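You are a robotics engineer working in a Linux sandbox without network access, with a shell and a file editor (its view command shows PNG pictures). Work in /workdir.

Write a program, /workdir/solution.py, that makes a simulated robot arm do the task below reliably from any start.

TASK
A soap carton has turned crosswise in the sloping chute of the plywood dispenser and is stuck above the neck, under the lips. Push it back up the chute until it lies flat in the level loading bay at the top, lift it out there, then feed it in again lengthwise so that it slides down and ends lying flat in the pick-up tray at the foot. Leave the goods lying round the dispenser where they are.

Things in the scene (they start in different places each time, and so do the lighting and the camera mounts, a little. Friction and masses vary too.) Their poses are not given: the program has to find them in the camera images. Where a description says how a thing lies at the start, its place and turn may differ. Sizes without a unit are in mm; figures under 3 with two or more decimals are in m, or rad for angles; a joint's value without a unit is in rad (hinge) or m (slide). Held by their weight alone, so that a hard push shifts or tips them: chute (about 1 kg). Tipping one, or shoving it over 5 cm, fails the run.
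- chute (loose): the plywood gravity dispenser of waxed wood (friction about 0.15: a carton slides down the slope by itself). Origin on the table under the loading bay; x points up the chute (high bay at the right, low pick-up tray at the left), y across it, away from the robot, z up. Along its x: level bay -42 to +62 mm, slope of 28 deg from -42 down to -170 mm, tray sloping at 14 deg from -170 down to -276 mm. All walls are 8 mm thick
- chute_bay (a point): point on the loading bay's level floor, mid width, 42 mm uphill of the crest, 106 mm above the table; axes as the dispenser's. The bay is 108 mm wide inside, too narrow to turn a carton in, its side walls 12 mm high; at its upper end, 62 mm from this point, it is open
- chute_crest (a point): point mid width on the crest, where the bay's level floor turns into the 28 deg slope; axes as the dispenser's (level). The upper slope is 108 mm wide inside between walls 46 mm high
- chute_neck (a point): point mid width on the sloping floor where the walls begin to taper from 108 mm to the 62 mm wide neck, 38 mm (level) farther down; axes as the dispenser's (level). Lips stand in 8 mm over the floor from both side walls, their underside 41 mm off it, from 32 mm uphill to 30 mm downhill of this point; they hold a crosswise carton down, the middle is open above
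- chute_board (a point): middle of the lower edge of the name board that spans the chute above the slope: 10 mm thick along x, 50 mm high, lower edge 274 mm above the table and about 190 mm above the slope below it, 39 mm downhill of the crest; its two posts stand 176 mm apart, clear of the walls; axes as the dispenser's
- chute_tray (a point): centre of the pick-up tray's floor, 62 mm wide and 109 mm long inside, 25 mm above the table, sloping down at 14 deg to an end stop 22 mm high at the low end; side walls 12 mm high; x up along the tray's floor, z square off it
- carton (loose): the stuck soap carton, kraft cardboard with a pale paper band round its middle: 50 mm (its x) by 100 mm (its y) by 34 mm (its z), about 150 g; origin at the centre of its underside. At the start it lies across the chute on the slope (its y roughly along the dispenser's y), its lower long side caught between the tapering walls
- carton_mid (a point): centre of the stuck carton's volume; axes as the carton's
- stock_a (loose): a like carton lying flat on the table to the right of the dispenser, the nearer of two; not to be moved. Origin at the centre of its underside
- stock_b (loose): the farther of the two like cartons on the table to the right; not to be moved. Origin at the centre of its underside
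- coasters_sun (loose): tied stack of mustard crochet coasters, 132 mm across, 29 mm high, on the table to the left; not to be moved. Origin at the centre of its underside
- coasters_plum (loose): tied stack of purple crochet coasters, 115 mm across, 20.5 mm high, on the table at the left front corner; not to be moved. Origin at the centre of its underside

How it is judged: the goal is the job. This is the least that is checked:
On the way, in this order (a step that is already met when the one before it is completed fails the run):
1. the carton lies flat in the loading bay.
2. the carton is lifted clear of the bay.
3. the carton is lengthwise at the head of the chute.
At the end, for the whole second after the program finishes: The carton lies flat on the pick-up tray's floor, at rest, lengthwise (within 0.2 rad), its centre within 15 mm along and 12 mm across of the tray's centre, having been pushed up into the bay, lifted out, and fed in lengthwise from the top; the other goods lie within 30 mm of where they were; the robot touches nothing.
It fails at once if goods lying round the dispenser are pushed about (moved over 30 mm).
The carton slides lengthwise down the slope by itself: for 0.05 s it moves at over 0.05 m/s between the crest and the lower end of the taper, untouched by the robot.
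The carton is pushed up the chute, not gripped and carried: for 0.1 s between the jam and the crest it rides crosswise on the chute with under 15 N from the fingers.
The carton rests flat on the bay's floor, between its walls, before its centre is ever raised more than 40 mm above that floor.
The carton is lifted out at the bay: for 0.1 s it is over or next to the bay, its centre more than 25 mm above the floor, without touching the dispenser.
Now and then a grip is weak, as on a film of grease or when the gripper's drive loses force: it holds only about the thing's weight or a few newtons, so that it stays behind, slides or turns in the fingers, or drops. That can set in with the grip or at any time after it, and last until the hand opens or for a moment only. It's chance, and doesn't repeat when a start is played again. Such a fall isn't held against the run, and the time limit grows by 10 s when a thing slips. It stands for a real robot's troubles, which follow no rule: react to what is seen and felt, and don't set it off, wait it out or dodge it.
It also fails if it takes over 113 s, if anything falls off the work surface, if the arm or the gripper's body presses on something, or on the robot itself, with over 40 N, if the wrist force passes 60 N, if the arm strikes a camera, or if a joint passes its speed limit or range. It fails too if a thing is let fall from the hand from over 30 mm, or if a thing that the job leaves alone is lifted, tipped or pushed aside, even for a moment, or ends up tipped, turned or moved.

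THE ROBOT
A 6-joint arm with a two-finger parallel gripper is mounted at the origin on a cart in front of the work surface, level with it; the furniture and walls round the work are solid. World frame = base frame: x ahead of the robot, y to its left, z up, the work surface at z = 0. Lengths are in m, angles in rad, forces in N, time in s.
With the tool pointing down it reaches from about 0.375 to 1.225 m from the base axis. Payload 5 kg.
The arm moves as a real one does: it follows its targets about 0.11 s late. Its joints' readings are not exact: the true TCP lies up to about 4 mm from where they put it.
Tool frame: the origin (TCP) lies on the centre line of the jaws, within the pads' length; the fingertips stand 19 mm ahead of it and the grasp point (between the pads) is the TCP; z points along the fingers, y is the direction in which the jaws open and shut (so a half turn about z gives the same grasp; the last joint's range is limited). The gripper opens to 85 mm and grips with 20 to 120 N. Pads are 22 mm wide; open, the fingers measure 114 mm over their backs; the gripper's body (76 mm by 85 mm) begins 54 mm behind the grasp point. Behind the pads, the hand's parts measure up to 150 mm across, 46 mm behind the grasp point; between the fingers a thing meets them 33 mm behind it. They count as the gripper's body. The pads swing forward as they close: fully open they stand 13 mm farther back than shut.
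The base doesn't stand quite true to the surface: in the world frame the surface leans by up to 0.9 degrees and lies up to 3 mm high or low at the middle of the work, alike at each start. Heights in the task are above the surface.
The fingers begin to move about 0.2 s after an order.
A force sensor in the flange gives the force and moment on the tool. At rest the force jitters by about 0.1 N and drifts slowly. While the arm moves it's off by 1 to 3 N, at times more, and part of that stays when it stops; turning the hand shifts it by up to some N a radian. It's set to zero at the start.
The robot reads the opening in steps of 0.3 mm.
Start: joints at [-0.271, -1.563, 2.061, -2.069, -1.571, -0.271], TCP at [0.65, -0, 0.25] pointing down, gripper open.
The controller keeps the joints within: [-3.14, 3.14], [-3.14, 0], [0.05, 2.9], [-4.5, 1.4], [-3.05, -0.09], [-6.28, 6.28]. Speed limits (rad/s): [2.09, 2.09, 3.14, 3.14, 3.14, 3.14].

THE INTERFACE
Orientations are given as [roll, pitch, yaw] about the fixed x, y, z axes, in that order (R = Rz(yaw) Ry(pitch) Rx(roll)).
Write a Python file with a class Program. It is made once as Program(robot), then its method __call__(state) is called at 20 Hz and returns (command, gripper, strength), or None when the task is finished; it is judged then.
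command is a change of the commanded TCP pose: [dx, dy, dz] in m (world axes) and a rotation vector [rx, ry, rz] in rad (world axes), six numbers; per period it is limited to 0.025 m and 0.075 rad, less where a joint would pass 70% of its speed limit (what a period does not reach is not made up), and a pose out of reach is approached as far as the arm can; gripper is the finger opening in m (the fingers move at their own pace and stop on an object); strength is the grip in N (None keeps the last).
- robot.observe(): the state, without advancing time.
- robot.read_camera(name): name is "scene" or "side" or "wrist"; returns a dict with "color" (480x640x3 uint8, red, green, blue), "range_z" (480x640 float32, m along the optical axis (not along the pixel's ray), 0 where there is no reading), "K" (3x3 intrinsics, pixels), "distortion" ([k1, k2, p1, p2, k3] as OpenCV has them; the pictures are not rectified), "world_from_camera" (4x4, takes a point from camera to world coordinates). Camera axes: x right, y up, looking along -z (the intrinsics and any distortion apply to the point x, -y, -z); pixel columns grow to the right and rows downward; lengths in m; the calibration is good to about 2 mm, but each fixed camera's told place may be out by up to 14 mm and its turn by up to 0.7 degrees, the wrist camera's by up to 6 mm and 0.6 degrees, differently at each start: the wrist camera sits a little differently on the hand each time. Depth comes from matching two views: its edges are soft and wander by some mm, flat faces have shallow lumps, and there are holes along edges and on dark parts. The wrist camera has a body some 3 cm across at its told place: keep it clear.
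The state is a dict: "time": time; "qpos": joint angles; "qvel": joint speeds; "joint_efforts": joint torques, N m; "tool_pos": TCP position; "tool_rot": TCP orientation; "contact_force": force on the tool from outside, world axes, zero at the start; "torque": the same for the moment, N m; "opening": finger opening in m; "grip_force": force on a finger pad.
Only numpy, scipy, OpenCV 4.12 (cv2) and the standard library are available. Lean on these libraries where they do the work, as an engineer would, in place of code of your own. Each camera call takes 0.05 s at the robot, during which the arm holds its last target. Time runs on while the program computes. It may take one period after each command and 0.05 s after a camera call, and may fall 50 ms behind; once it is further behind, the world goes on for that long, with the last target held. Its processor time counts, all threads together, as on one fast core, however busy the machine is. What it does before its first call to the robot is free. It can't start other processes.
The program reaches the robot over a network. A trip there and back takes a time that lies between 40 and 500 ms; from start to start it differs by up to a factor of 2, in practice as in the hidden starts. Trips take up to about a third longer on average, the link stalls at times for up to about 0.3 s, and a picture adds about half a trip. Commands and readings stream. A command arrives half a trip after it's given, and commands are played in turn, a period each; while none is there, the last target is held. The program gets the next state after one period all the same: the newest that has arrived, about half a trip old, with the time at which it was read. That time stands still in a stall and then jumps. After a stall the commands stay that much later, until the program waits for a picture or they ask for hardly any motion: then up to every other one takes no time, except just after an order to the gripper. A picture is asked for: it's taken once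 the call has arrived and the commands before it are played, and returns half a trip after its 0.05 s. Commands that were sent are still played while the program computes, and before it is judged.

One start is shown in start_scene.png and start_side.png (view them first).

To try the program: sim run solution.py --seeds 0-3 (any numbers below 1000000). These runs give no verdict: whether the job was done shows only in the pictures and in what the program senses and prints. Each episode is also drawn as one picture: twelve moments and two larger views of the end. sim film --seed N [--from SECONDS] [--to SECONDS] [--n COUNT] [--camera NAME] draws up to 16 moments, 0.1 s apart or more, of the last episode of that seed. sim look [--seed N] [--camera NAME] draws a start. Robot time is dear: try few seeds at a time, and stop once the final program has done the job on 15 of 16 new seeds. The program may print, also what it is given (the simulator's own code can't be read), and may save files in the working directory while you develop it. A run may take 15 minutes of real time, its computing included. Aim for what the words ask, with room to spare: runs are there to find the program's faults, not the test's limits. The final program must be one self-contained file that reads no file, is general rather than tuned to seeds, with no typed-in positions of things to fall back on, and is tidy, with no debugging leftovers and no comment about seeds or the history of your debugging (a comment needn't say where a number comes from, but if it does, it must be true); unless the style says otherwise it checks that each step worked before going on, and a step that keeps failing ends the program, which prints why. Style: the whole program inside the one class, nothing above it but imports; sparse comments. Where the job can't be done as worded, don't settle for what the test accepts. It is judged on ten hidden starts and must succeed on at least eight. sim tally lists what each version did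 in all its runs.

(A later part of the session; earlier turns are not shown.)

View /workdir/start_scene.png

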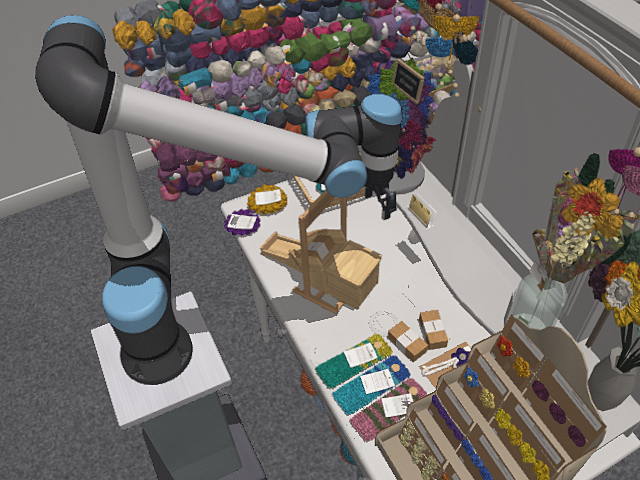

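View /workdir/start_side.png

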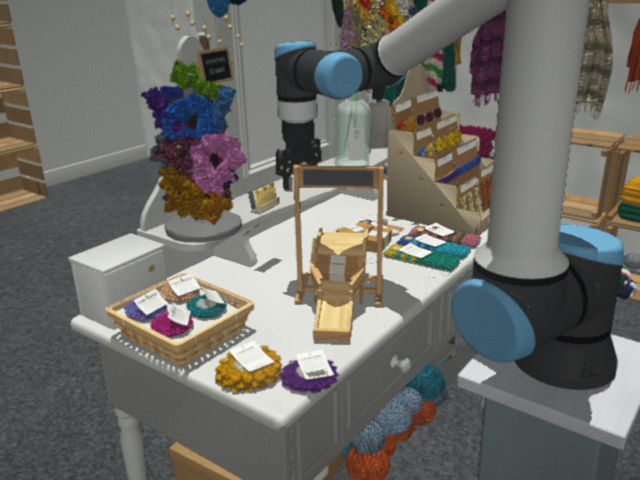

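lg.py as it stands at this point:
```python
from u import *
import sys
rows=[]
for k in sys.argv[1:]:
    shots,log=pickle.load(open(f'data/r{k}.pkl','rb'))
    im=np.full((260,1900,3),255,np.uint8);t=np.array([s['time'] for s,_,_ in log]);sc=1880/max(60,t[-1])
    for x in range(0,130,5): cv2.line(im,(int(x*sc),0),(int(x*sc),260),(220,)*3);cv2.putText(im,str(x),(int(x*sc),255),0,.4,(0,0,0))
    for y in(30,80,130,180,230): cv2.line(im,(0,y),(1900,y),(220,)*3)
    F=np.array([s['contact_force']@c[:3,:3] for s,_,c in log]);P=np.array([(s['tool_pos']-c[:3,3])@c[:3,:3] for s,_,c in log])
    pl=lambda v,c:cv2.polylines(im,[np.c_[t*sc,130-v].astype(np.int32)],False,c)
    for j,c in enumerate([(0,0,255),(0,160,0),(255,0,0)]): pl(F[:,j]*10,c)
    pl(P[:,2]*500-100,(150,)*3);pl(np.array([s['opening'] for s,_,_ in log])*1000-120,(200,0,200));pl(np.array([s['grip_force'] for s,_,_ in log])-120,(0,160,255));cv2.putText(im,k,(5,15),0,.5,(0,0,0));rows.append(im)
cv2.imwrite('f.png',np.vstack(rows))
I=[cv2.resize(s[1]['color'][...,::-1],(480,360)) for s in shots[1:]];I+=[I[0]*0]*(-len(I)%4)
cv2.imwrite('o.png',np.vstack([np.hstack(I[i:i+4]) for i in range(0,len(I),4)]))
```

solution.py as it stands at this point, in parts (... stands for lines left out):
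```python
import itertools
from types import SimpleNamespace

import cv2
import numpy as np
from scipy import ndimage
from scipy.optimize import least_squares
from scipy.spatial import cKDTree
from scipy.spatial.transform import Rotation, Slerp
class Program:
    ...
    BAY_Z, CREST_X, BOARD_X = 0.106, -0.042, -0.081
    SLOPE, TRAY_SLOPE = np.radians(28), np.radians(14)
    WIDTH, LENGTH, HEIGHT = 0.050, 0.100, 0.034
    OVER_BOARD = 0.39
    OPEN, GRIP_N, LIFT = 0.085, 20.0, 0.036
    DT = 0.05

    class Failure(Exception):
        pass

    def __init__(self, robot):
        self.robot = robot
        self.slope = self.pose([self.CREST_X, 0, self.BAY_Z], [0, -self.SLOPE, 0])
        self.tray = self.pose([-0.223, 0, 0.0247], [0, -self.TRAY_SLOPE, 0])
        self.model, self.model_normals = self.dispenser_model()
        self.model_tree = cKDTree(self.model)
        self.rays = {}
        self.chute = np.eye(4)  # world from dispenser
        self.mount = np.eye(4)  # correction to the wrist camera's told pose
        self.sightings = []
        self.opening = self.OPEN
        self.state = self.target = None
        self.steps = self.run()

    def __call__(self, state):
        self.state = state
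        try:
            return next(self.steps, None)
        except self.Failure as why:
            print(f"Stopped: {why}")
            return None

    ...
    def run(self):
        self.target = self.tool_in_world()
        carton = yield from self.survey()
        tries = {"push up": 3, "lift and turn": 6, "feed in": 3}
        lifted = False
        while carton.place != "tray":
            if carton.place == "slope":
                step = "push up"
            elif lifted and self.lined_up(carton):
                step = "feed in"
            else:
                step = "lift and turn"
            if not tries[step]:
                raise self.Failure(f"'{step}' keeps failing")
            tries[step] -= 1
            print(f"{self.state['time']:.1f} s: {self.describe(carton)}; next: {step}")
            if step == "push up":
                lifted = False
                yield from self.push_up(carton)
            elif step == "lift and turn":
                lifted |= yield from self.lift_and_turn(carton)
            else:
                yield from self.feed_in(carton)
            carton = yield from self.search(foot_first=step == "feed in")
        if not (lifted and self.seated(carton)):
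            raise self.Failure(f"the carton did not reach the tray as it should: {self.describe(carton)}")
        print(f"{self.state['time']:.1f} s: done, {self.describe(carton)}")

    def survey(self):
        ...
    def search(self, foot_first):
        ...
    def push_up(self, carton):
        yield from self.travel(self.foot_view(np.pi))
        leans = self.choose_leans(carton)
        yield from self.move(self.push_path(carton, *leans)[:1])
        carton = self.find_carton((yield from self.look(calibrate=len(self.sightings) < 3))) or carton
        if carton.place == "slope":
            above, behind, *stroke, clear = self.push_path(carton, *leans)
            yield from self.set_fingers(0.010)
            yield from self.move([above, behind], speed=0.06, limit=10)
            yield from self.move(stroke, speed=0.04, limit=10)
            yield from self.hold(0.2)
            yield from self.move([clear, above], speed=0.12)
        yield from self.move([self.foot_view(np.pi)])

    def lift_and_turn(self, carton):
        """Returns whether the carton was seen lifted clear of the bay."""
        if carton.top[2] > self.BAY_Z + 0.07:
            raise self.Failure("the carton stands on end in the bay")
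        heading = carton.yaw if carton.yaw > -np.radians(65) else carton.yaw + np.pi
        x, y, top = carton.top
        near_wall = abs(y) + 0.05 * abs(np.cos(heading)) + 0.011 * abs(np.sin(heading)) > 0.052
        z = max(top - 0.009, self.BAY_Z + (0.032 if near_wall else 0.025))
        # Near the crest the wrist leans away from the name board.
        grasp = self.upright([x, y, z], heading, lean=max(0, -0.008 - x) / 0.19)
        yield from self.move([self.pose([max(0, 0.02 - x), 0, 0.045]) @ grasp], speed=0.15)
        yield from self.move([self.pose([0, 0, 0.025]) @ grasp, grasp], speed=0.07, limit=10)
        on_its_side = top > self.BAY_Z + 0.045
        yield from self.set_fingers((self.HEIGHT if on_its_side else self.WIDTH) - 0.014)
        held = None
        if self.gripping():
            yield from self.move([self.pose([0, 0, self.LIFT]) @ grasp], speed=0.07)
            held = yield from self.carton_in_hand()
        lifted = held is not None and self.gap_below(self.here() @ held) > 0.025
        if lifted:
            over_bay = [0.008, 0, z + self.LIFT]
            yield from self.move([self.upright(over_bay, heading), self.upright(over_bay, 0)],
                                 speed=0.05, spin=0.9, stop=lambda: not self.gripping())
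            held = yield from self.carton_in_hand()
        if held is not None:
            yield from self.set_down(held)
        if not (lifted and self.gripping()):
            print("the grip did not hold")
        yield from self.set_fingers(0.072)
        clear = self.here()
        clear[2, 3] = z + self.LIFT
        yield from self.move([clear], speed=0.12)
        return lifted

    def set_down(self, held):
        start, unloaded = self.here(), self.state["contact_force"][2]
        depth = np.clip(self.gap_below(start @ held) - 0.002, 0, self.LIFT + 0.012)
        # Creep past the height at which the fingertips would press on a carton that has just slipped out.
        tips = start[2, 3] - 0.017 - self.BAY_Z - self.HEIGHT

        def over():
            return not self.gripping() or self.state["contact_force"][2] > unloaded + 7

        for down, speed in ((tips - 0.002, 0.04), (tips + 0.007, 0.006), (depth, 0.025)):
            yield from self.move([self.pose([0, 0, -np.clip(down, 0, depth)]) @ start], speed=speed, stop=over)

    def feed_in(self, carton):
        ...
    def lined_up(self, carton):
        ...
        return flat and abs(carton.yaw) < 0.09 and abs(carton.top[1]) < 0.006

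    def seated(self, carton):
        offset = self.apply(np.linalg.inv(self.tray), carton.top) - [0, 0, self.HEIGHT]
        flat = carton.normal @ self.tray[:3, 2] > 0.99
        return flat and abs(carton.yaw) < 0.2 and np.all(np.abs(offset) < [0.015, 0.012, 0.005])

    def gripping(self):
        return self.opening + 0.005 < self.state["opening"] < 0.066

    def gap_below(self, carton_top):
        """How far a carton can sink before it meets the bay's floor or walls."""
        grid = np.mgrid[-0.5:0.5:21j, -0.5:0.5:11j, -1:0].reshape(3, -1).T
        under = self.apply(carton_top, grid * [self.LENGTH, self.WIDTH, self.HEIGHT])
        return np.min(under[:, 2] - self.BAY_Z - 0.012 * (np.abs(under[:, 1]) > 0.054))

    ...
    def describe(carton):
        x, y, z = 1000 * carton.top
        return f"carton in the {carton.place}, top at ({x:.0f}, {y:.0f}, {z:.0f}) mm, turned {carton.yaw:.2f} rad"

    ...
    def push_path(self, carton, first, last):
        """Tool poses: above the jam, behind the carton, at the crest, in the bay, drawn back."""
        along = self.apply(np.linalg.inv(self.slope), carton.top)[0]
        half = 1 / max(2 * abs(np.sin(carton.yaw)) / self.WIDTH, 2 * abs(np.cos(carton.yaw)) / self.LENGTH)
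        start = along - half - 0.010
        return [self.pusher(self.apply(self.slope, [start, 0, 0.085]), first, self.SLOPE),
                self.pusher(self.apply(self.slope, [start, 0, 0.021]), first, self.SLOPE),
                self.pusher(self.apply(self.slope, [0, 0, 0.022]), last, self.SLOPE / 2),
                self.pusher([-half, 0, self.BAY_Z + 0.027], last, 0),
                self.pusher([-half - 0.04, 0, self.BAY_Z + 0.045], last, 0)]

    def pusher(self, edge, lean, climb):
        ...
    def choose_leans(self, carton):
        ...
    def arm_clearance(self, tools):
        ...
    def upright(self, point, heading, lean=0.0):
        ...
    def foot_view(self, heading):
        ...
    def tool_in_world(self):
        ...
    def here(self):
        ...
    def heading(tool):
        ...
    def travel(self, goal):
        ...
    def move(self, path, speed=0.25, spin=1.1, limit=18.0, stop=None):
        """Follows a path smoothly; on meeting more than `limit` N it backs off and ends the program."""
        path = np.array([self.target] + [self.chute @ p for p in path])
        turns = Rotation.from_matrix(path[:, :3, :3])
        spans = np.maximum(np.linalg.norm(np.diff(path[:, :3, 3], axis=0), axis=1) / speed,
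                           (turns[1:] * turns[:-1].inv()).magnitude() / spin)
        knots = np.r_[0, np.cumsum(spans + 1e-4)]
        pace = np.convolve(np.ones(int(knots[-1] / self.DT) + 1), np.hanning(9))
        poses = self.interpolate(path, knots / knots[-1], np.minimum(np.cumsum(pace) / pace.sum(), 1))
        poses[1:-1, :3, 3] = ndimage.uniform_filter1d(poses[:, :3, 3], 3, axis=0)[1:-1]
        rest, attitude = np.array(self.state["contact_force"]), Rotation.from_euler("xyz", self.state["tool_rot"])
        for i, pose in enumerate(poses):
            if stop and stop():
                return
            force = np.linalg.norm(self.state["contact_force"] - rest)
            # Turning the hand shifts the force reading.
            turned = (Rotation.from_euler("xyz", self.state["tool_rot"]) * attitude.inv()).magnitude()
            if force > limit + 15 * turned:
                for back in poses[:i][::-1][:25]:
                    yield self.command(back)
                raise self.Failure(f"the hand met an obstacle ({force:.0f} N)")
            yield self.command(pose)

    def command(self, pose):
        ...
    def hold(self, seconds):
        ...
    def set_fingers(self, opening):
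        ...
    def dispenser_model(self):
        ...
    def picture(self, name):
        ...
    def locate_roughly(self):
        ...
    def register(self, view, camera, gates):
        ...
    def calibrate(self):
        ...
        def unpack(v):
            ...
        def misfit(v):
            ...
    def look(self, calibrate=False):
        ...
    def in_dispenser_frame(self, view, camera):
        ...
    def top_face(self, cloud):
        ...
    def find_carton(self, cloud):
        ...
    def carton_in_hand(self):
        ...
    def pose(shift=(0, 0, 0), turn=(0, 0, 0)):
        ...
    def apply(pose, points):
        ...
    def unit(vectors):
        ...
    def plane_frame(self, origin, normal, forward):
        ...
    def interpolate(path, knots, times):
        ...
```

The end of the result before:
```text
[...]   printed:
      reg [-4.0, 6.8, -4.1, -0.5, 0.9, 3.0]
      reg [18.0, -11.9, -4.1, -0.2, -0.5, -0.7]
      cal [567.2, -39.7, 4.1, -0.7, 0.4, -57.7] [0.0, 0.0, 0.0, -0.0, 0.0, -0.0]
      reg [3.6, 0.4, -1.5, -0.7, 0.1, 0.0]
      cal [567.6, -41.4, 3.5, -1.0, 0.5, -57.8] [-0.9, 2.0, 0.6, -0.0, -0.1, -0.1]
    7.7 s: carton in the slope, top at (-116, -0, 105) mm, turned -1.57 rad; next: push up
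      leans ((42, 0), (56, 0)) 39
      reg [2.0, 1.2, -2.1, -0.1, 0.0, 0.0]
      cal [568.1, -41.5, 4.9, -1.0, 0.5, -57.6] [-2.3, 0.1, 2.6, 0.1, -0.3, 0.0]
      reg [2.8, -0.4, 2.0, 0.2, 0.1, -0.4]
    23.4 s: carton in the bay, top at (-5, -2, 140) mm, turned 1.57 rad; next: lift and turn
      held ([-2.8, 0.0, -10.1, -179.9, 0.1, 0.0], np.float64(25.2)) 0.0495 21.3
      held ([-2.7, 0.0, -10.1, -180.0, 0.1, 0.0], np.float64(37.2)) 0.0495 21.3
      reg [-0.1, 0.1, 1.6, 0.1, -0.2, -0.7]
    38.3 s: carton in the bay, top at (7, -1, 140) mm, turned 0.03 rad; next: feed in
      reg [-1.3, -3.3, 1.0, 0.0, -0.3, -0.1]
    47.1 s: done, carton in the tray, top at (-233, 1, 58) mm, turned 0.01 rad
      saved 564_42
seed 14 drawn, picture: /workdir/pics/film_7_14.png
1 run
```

```bash
cd /workdir; python3 - <<'E'
s=open('solution.py').read()
a="        lifted = held is not None and self.gap_below(self.here() @ held) > 0.025\n"
assert a in s
s=s.replace(a,"        lifted = held is not None and self.clear_of_bay(self.here() @ held)\n")
s=s.replace("    def gap_below(","""    def clear_of_bay(self, carton_top):
        return carton_top[2, 3] - self.HEIGHT > self.BAY_Z + 0.026 and self.gap_below(carton_top) > 0.016

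    def gap_below(""")
open('solution.py','w').write(s)
E
sed -i "s/; print('  reg',s.f(T))//; s/; print('  cal',s.f(s.chute),s.f(s.mount))/; len(s.sightings)==3 and print('  cal',s.f(s.chute),s.f(s.mount))/" wrap.txt
inj(){ cat solution.py wrap.txt > inj.py; cat >> inj.py <<E
B2=Program
class Program(B2):
    n=0
    def __call__(s,st):
        o=super().__call__(st)
        if o and ((s.n==0 and abs(s.opening-.036)<1e-6 and s.here()[2,3]>.16 and abs(s.heading(s.here()))<np.radians($1)) or 0<s.n<5):
            s.n+=1; return o[0],.056,o[2]
        return o
E
sim run inj.py --seeds $2; }
inj 68 1; inj 40 2
```

```text
seed 1: ran (67.18 s, 0.53 s of it while the program computed)
  peaks (forces smoothed over 0.04 s; joint_speed as a share of its limit): {'wrist_N': 3.79, 'joint_speed': 0.4}
  printed:
    7.5 s: carton in the slope, top at (-116, -1, 105) mm, turned 1.57 rad; next: push up
      leans ((42, 0), (56, 0)) 39
      cal [582.5, -54.1, 5.0, -1.1, 0.6, -55.4] [2.5, -0.7, 2.4, 0.3, -0.2, 0.1]
    23.3 s: carton in the bay, top at (-6, 1, 140) mm, turned -1.56 rad; next: lift and turn
      held ([-2.7, -0.0, -9.8, 179.9, 0.1, -0.0], np.float64(36.7)) 0.0495 21.2
      held None 0.0359 0.0
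    the grip did not hold
    32.4 s: carton in the bay, top at (-2, -2, 140) mm, turned -1.50 rad; next: lift and turn
      held ([-1.7, 0.0, -9.8, -180.0, 0.1, 0.0], np.float64(24.7)) 0.0498 21.0
      held None 0.0359 0.0
    the grip did not hold
    42.6 s: carton in the bay, top at (12, 1, 146) mm, turned 1.00 rad; next: lift and turn
      held ([-2.9, -0.3, -9.9, 178.3, -6.1, 0.2], np.float64(36.6)) 0.0498 21.3
      held ([-2.8, -0.3, -9.9, 178.3, -6.1, 0.2], np.float64(37.0)) 0.0498 21.3
    56.5 s: carton in the bay, top at (7, -1, 140) mm, turned -0.02 rad; next: feed in
    65.2 s: done, carton in the tray, top at (-234, -2, 57) mm, turned -0.01 rad
      saved 580_52
seed 1 drawn, picture: /workdir/pics/film_8_1.png
1 run
seed 2: ran (62.63 s, 0.57 s of it while the program computed)
  peaks (forces smoothed over 0.04 s; joint_speed as a share of its limit): {'wrist_N': 5.26, 'joint_speed': 0.32}
  printed:
    8.3 s: carton in the slope, top at (-116, -1, 105) mm, turned 1.54 rad; next: push up
      leans ((42, 0), (56, 6)) 30
      cal [539.4, -83.7, 5.7, -1.0, 0.1, -77.2] [-2.1, 1.6, 4.3, 0.1, 0.0, 0.2]
    24.6 s: carton in the bay, top at (-10, -0, 140) mm, turned -1.57 rad; next: lift and turn
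      held ([-2.6, -0.1, -9.6, 179.3, -0.1, 0.0], np.float64(36.5)) 0.0495 21.1
      held None 0.0359 0.0
    the grip did not hold
    36.8 s: carton in the bay, top at (15, -8, 140) mm, turned 0.51 rad; next: lift and turn
      held ([-4.0, -0.0, -2.5, 179.8, -0.0, 0.0], np.float64(24.6)) 0.0495 21.1
      held ([-3.9, -0.0, -2.5, 179.8, -0.1, 0.0], np.float64(36.3)) 0.0495 21.1
    51.3 s: carton in the bay, top at (8, -1, 140) mm, turned -0.02 rad; next: feed in
    60.3 s: done, carton in the tray, top at (-235, 0, 57) mm, turned -0.00 rad
      saved 537_88
seed 2 drawn, picture: /workdir/pics/film_9_2.png
1 run
```

```bash
cd /workdir; python3 lg.py 506_54 564_42 537_88 580_52; sim film --seed 2 --from 15.5 --to 20 --n 12 --camera wrist
```

View /workdir/f.png

```text
picture: /workdir/pics/part_1_2.png
```

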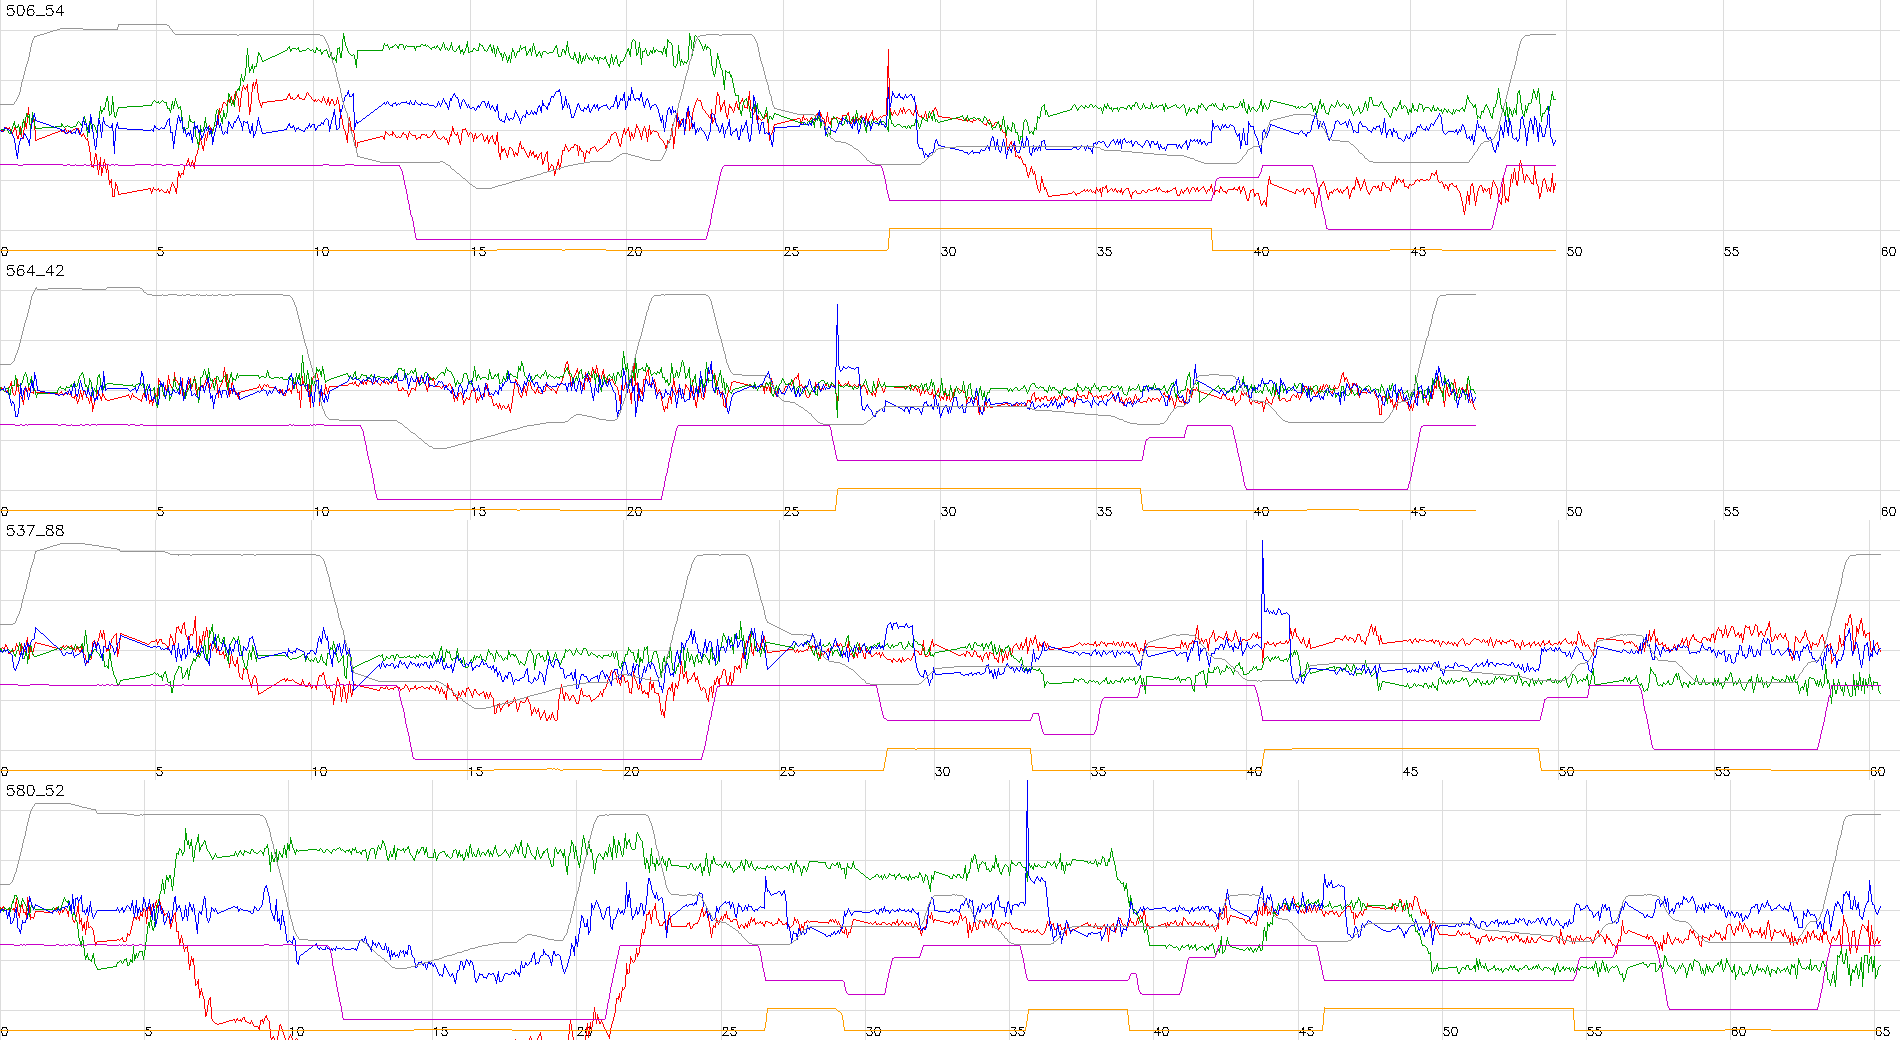

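View /workdir/pics/part_1_2.png

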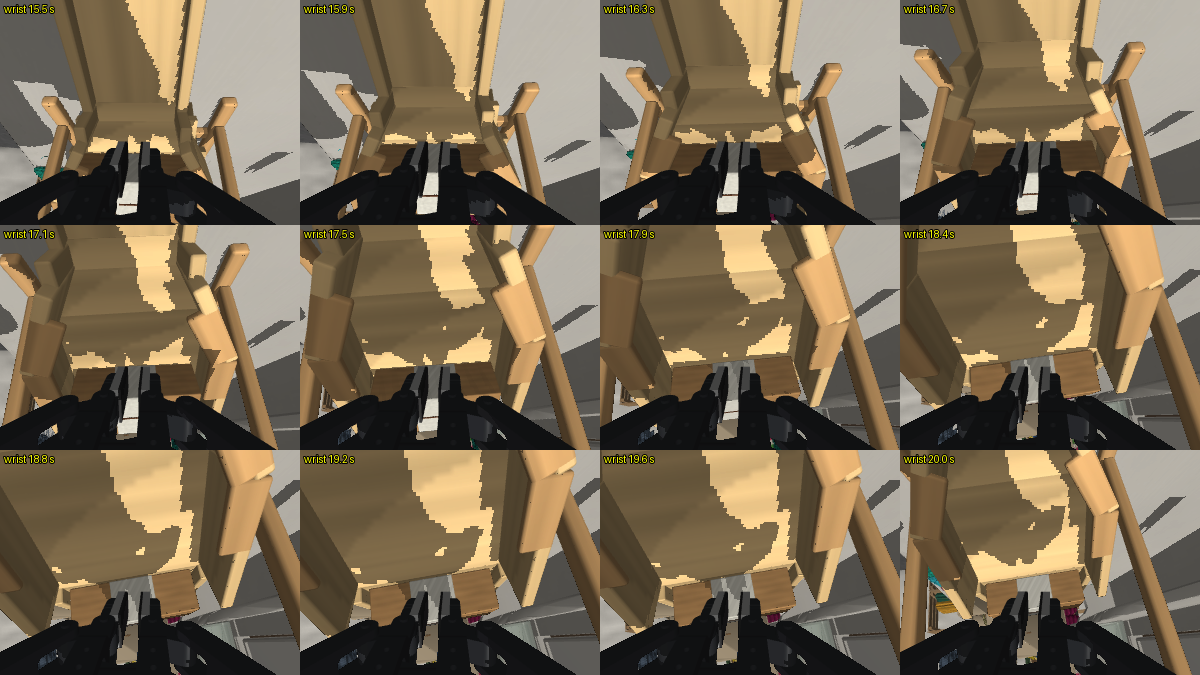

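```bash
cd /workdir; python3 - <<'E'
s=open('solution.py').read()
def rep(a,b):
    global s
    assert s.count(a)==1,a
    s=s.replace(a,b)
rep("    class Failure(Exception):\n        pass\n\n","")
s=s.replace("self.Failure","RuntimeError")
rep("import itertools\n","import itertools\nfrom collections import deque\n")
rep("        self.state = self.target = None\n","        self.state = self.target = None\n        self.forces = deque(maxlen=3)\n")
rep("        self.state = state\n","        self.state = state\n        self.forces.append(state[\"contact_force\"])\n")
rep('np.array(self.state["contact_force"])','self.force()')
s=s.replace('self.state["contact_force"]','self.force()')
rep("    def gripping(self):","    def force(self):\n        return np.median(self.forces, axis=0)\n\n    def gripping(self):")
rep("""            if carton.place == "slope":
                step""","""            overhangs = carton.top[0] - self.WIDTH / 2 < self.CREST_X + 0.002
            if carton.place == "slope" or (overhangs and not lifted):
                step""")
rep("""        if carton.place == "slope":
            above""","""        if carton.place != "tray":
            above""")
rep("start = along - half - 0.010","start = min(along - half - 0.010, -0.04)")
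rep("[-half, 0, self.BAY_Z + 0.027]","[0.003 - half, 0, self.BAY_Z + 0.026]")
rep('f"carton in the {carton.place}, top at','f"carton at the {carton.place}, top at')
open('solution.py','w').write(s)
E
sim run solution.py --seeds 100-107
```

```text
seed 100: ran (51.16 s, 0.33 s of it while the program computed)
  peaks (forces smoothed over 0.04 s; joint_speed as a share of its limit): {'wrist_N': 2.9, 'joint_speed': 0.34}
  printed:
    7.9 s: carton at the slope, top at (-116, -1, 105) mm, turned 1.52 rad; next: push up
    24.1 s: carton at the bay, top at (-6, 1, 140) mm, turned -1.56 rad; next: lift and turn
    39.9 s: carton at the bay, top at (11, -2, 140) mm, turned 0.01 rad; next: feed in
    49.0 s: done, carton at the tray, top at (-232, 3, 58) mm, turned 0.01 rad
seed 101: ran (51.57 s, 0.36 s of it while the program computed)
  peaks (forces smoothed over 0.04 s; joint_speed as a share of its limit): {'wrist_N': 3.83, 'joint_speed': 0.34}
  printed:
    8.1 s: carton at the slope, top at (-116, 1, 105) mm, turned 1.52 rad; next: push up
    24.4 s: carton at the bay, top at (-1, 2, 140) mm, turned -1.56 rad; next: lift and turn
    40.2 s: carton at the bay, top at (7, -1, 140) mm, turned 0.00 rad; next: feed in
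    49.3 s: done, carton at the tray, top at (-232, -3, 58) mm, turned -0.00 rad
seed 102: ran (51.83 s, 0.42 s of it while the program computed)
  peaks (forces smoothed over 0.04 s; joint_speed as a share of its limit): {'wrist_N': 3.63, 'joint_speed': 0.31}
  printed:
    8.2 s: carton at the slope, top at (-117, -0, 104) mm, turned -1.57 rad; next: push up
    24.6 s: carton at the bay, top at (-8, -1, 140) mm, turned -1.56 rad; next: lift and turn
    40.5 s: carton at the bay, top at (8, -1, 140) mm, turned 0.02 rad; next: feed in
    49.6 s: done, carton at the tray, top at (-234, 1, 58) mm, turned 0.00 rad
seed 103: ran (51.66 s, 0.39 s of it while the program computed)
  peaks (forces smoothed over 0.04 s; joint_speed as a share of its limit): {'wrist_N': 9.74, 'joint_speed': 0.32}
  printed:
    8.1 s: carton at the slope, top at (-117, -1, 105) mm, turned -1.51 rad; next: push up
    24.5 s: carton at the bay, top at (-1, -1, 141) mm, turned -1.57 rad; next: lift and turn
    40.3 s: carton at the bay, top at (7, -1, 141) mm, turned 0.02 rad; next: feed in
    49.4 s: done, carton at the tray, top at (-233, -2, 58) mm, turned -0.02 rad
seed 104: ran (48.77 s, 0.37 s of it while the program computed)
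  peaks (forces smoothed over 0.04 s; joint_speed as a share of its limit): {'wrist_N': 2.98, 'joint_speed': 0.32}
  printed:
    7.7 s: carton at the slope, top at (-116, -1, 105) mm, turned 1.52 rad; next: push up
    23.6 s: carton at the bay, top at (-2, 1, 140) mm, turned -1.56 rad; next: lift and turn
    38.2 s: carton at the bay, top at (7, -2, 140) mm, turned -0.01 rad; next: feed in
    46.9 s: done, carton at the tray, top at (-234, 2, 58) mm, turned 0.01 rad
seed 105: ran (59.07 s, 0.44 s of it while the program computed)
  peaks (forces smoothed over 0.04 s; joint_speed as a share of its limit): {'wrist_N': 3.3, 'joint_speed': 0.32}
  printed:
    8.0 s: carton at the slope, top at (-116, -1, 105) mm, turned -1.51 rad; next: push up
    24.4 s: carton at the bay, top at (-2, -0, 140) mm, turned -1.56 rad; next: lift and turn
    the grip did not hold
    32.5 s: carton at the bay, top at (-5, -1, 140) mm, turned -1.55 rad; next: lift and turn
    48.0 s: carton at the bay, top at (7, -1, 140) mm, turned 0.02 rad; next: feed in
    56.9 s: done, carton at the tray, top at (-233, -2, 58) mm, turned -0.05 rad
seed 106: ran (48.6 s, 0.42 s of it while the program computed)
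  peaks (forces smoothed over 0.04 s; joint_speed as a share of its limit): {'wrist_N': 2.71, 'joint_speed': 0.32}
  printed:
    7.9 s: carton at the slope, top at (-116, -1, 105) mm, turned -1.54 rad; next: push up
    23.4 s: carton at the bay, top at (-2, -1, 140) mm, turned 1.56 rad; next: lift and turn
    38.1 s: carton at the bay, top at (7, -2, 140) mm, turned -0.00 rad; next: feed in
    46.7 s: done, carton at the tray, top at (-231, -1, 58) mm, turned -0.02 rad
seed 107: ran (48.86 s, 0.46 s of it while the program computed)
  peaks (forces smoothed over 0.04 s; joint_speed as a share of its limit): {'wrist_N': 3.19, 'joint_speed': 0.32}
  printed:
    7.8 s: carton at the slope, top at (-117, -2, 104) mm, turned -1.49 rad; next: push up
    23.6 s: carton at the bay, top at (-1, -1, 140) mm, turned -1.56 rad; next: lift and turn
    38.3 s: carton at the bay, top at (7, -1, 141) mm, turned 0.00 rad; next: feed in
    47.0 s: done, carton at the tray, top at (-232, -4, 58) mm, turned -0.04 rad
seed 100 drawn, picture: /workdir/pics/film_17_100.png
seed 101 drawn, picture: /workdir/pics/film_17_101.png
seed 102 drawn, picture: /workdir/pics/film_17_102.png
seed 103 drawn, picture: /workdir/pics/film_17_103.png
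seed 104 drawn, picture: /workdir/pics/film_17_104.png
seed 105 drawn, picture: /workdir/pics/film_17_105.png
seed 106 drawn, picture: /workdir/pics/film_17_106.png
seed 107 drawn, picture: /workdir/pics/film_17_107.png
8 run
```

```bash
cd /workdir; sim run solution.py --seeds 108-115; cat solution.py wrap.txt > dev.py; sim run dev.py --seeds 103 | tee l.txt; python3 lg.py $(grep saved l.txt | awk '{print $2}')
```

View /workdir/f.png

```text
seed 108: ran (51.86 s, 0.44 s of it while the program computed)
  peaks (forces smoothed over 0.04 s; joint_speed as a share of its limit): {'wrist_N': 2.75, 'joint_speed': 0.34}
  printed:
    8.2 s: carton at the slope, top at (-117, -1, 104) mm, turned 1.52 rad; next: push up
    24.6 s: carton at the bay, top at (-2, 1, 140) mm, turned 1.56 rad; next: lift and turn
    40.5 s: carton at the bay, top at (7, -1, 140) mm, turned 0.01 rad; next: feed in
    49.6 s: done, carton at the tray, top at (-232, -0, 58) mm, turned 0.01 rad
seed 109: ran (50.7 s, 0.48 s of it while the program computed)
  peaks (forces smoothed over 0.04 s; joint_speed as a share of its limit): {'wrist_N': 2.83, 'joint_speed': 0.32}
  printed:
    8.1 s: carton at the slope, top at (-116, -1, 105) mm, turned -1.46 rad; next: push up
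    24.2 s: carton at the bay, top at (-2, -2, 140) mm, turned 1.57 rad; next: lift and turn
    39.5 s: carton at the bay, top at (9, -1, 140) mm, turned 0.01 rad; next: feed in
    48.6 s: done, carton at the tray, top at (-233, 5, 58) mm, turned 0.06 rad
seed 110: ran (49.83 s, 0.46 s of it while the program computed)
  peaks (forces smoothed over 0.04 s; joint_speed as a share of its limit): {'wrist_N': 3.13, 'joint_speed': 0.35}
  printed:
    7.8 s: carton at the slope, top at (-116, -1, 105) mm, turned 1.57 rad; next: push up
    23.8 s: carton at the bay, top at (-7, -0, 140) mm, turned -1.57 rad; next: lift and turn
    38.9 s: carton at the bay, top at (9, -2, 140) mm, turned 0.01 rad; next: feed in
    47.8 s: done, carton at the tray, top at (-233, 0, 58) mm, turned 0.01 rad
seed 111: ran (51.62 s, 0.55 s of it while the program computed)
  peaks (forces smoothed over 0.04 s; joint_speed as a share of its limit): {'wrist_N': 6.67, 'joint_speed': 0.39}
  printed:
    8.1 s: carton at the slope, top at (-117, -1, 105) mm, turned -1.43 rad; next: push up
    24.4 s: carton at the bay, top at (-8, -3, 140) mm, turned 1.57 rad; next: lift and turn
    40.3 s: carton at the bay, top at (9, -2, 141) mm, turned 0.01 rad; next: feed in
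    49.4 s: done, carton at the tray, top at (-233, -1, 58) mm, turned 0.02 rad
seed 112: ran (52.02 s, 0.39 s of it while the program computed)
  peaks (forces smoothed over 0.04 s; joint_speed as a share of its limit): {'wrist_N': 3.46, 'joint_speed': 0.33}
  printed:
    8.3 s: carton at the slope, top at (-116, -1, 105) mm, turned 1.53 rad; next: push up
    24.7 s: carton at the bay, top at (-1, 1, 140) mm, turned -1.56 rad; next: lift and turn
    40.6 s: carton at the bay, top at (7, -1, 141) mm, turned 0.02 rad; next: feed in
    49.8 s: done, carton at the tray, top at (-232, 0, 58) mm, turned 0.02 rad
seed 113: ran (48.57 s, 0.47 s of it while the program computed)
  peaks (forces smoothed over 0.04 s; joint_speed as a share of its limit): {'wrist_N': 2.93, 'joint_speed': 0.32}
  printed:
    7.7 s: carton at the slope, top at (-117, 0, 105) mm, turned 1.49 rad; next: push up
    23.3 s: carton at the bay, top at (-6, 2, 140) mm, turned -1.56 rad; next: lift and turn
    38.0 s: carton at the bay, top at (9, -1, 141) mm, turned -0.02 rad; next: feed in
    46.7 s: done, carton at the tray, top at (-232, -3, 58) mm, turned -0.05 rad
seed 114: ran (49.09 s, 0.38 s of it while the program computed)
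  peaks (forces smoothed over 0.04 s; joint_speed as a share of its limit): {'wrist_N': 3.88, 'joint_speed': 0.33}
  printed:
    7.8 s: carton at the slope, top at (-116, -1, 105) mm, turned 1.57 rad; next: push up
    23.6 s: carton at the bay, top at (-1, 1, 141) mm, turned -1.56 rad; next: lift and turn
    38.4 s: carton at the bay, top at (8, -2, 141) mm, turned -0.00 rad; next: feed in
    47.1 s: done, carton at the tray, top at (-232, -1, 58) mm, turned -0.02 rad
seed 115: ran (49.19 s, 0.32 s of it while the program computed)
  peaks (forces smoothed over 0.04 s; joint_speed as a share of its limit): {'wrist_N': 3.12, 'joint_speed': 0.32}
  printed:
    7.7 s: carton at the slope, top at (-116, -1, 105) mm, turned 1.56 rad; next: push up
    23.6 s: carton at the bay, top at (-1, -0, 140) mm, turned -1.56 rad; next: lift and turn
    38.5 s: carton at the bay, top at (7, -1, 141) mm, turned -0.00 rad; next: feed in
    47.2 s: done, carton at the tray, top at (-233, -0, 58) mm, turned -0.00 rad
seed 108 drawn, picture: /workdir/pics/film_25_108.png
seed 109 drawn, picture: /workdir/pics/film_25_109.png
seed 110 drawn, picture: /workdir/pics/film_25_110.png
seed 111 drawn, picture: /workdir/pics/film_25_111.png
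seed 112 drawn, picture: /workdir/pics/film_25_112.png
seed 113 drawn, picture: /workdir/pics/film_25_113.png
seed 114 drawn, picture: /workdir/pics/film_25_114.png
seed 115 drawn, picture: /workdir/pics/film_25_115.png
8 run
seed 103: ran (51.74 s, 0.54 s of it while the program computed)
  peaks (forces smoothed over 0.04 s; joint_speed as a share of its limit): {'wrist_N': 9.97, 'joint_speed': 0.32}
  printed:
    8.1 s: carton at the slope, top at (-116, -2, 106) mm, turned -1.53 rad; next: push up
      leans ((42, 0), (50, 6)) 27
      cal [550.6, -44.6, 3.0, -1.0, 0.1, -74.1] [-4.0, 0.7, 4.2, 0.3, -0.1, 0.0]
    24.4 s: carton at the bay, top at (-1, -2, 141) mm, turned -1.57 rad; next: lift and turn
      held ([-1.1, -0.0, -10.8, 179.9, -0.2, 0.0], np.float64(38.3)) 0.0495 21.1
      held ([-1.4, -0.0, -10.8, 179.8, -0.2, 0.0], np.float64(38.3)) 0.0495 21.1
    40.2 s: carton at the bay, top at (7, -1, 141) mm, turned 0.02 rad; next: feed in
    49.3 s: done, carton at the tray, top at (-232, -1, 58) mm, turned -0.00 rad
      saved 547_43
seed 103 drawn, picture: /workdir/pics/film_26_103.png
1 run
```

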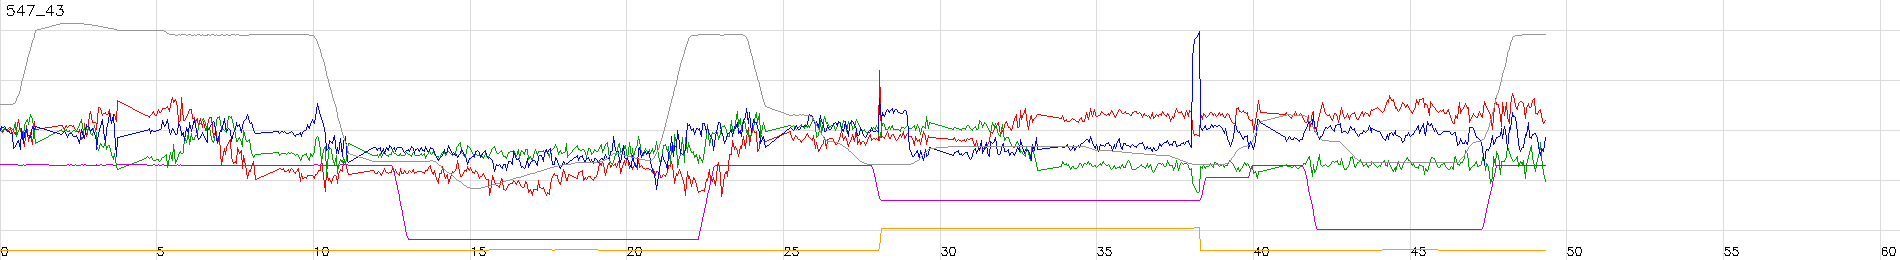

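```bash
cd /workdir; python3 - <<'E'
import cv2,numpy as np
I=[cv2.resize(cv2.imread(f'pics/film_{17 if s<108 else 25}_{s}.png')[675:1075,0:480],(480,400)) for s in range(100,116)]
cv2.imwrite('o.png',np.vstack([np.hstack(I[i:i+4]) for i in range(0,16,4)]))
E
sim tally; head -20 solution.py; grep -n '#' solution.py; rm -f inj.py a.py b.py l.txt
```

View /workdir/o.png

```text
version 1, probe.py: 3 runs, on seeds 0-2; peak wrist force 1 N, highest fall 0 mm, largest shift of a thing to be left alone 0 mm
version 2, dev.py: 1 runs, on seeds 0; peak wrist force 5 N, highest fall 4 mm, largest shift of a thing to be left alone 0 mm
version 3, dev.py: 3 runs, on seeds 4,12,14; peak wrist force 4 N, highest fall 3 mm, largest shift of a thing to be left alone 0 mm
version 4, inj.py: 1 runs, on seeds 1; peak wrist force 4 N, highest fall 14 mm, largest shift of a thing to be left alone 0 mm
version 5, inj.py: 1 runs, on seeds 2; peak wrist force 5 N, highest fall 14 mm, largest shift of a thing to be left alone 0 mm
version 6, solution.py as it stands: 16 runs, on seeds 100-115; peak wrist force 10 N, highest fall 4 mm, largest shift of a thing to be left alone 0 mm
version 7, dev.py: 1 runs, on seeds 103; peak wrist force 10 N, highest fall 4 mm, largest shift of a thing to be left alone 0 mm
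import itertools
from collections import deque
from types import SimpleNamespace

import cv2
import numpy as np
from scipy import ndimage
from scipy.optimize import least_squares
from scipy.spatial import cKDTree
from scipy.spatial.transform import Rotation, Slerp


class Program:
    """Pushes the jammed carton up into the bay, lifts and turns it, and feeds it in lengthwise.

    Poses are 4x4 matrices in the dispenser's frame unless said otherwise.
    """

    BAY_Z, CREST_X, BOARD_X = 0.106, -0.042, -0.081
    SLOPE, TRAY_SLOPE = np.radians(28), np.radians(14)
33:        self.chute = np.eye(4)  # world from dispenser
34:        self.mount = np.eye(4)  # correction to the wrist camera's told pose
50:    # ---- the job ----
125:        # Near the crest the wrist leans away from the name board.
154:        # Creep past the height at which the fingertips would press on a carton that has just slipped out.
205:    # ---- planning the push under the name board ----
270:    # ---- motion ----
314:            # Turning the hand shifts the force reading.
344:    # ---- vision ----
532:        # Only the end on the camera's side is in full view; sideways the jaws centre the carton.
537:    # ---- geometry ----
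```

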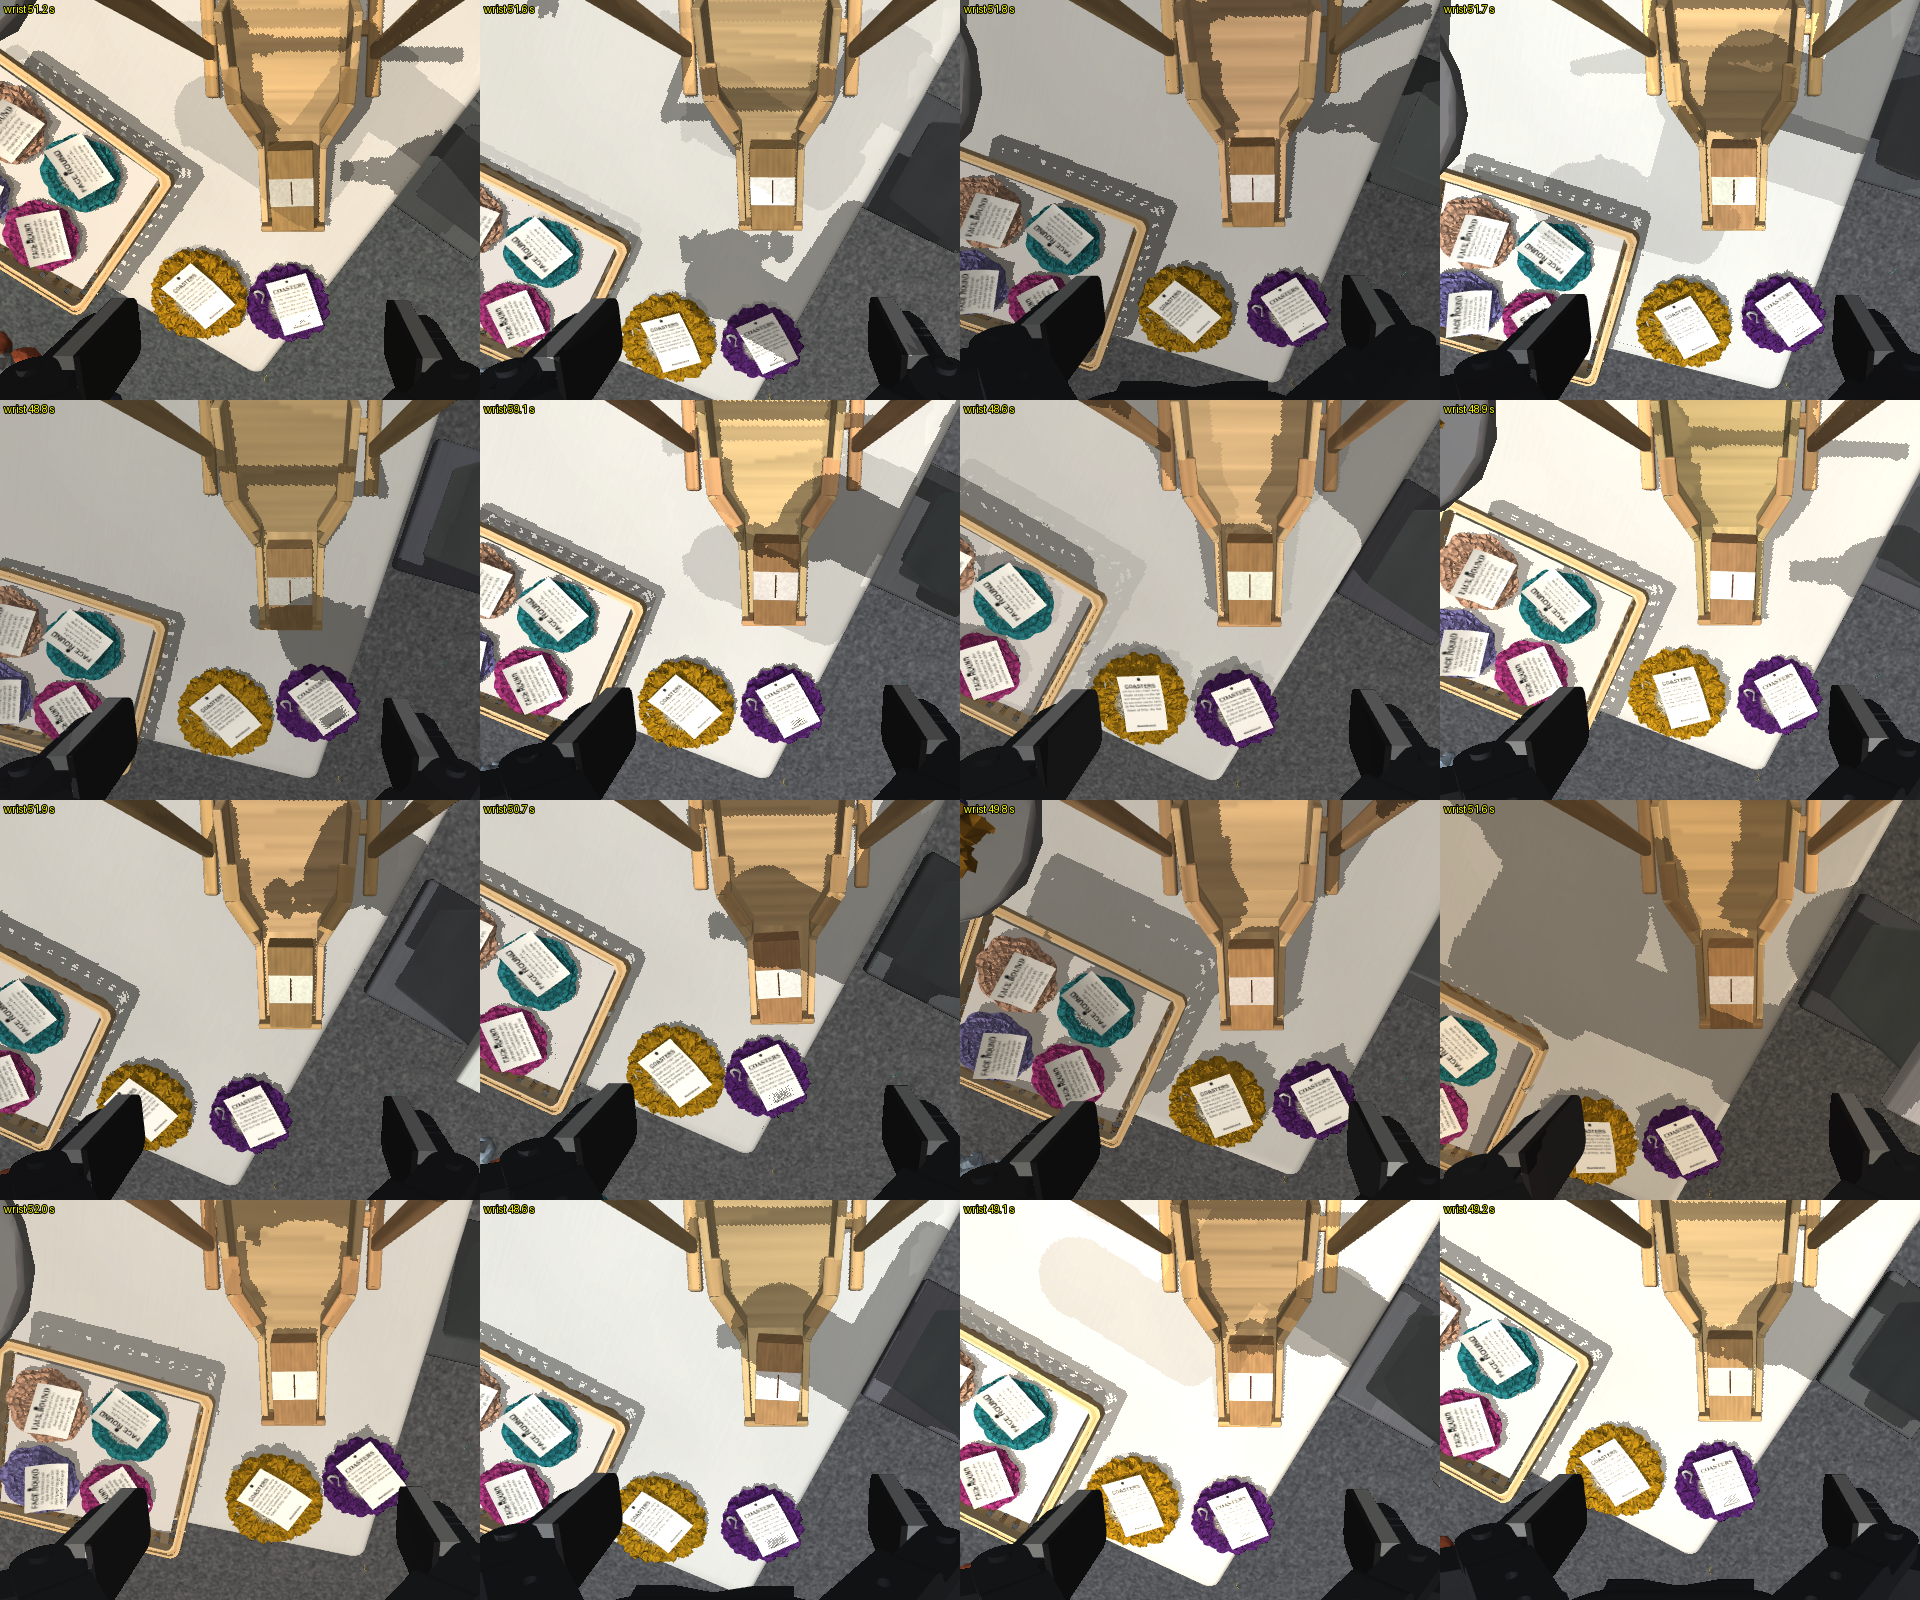

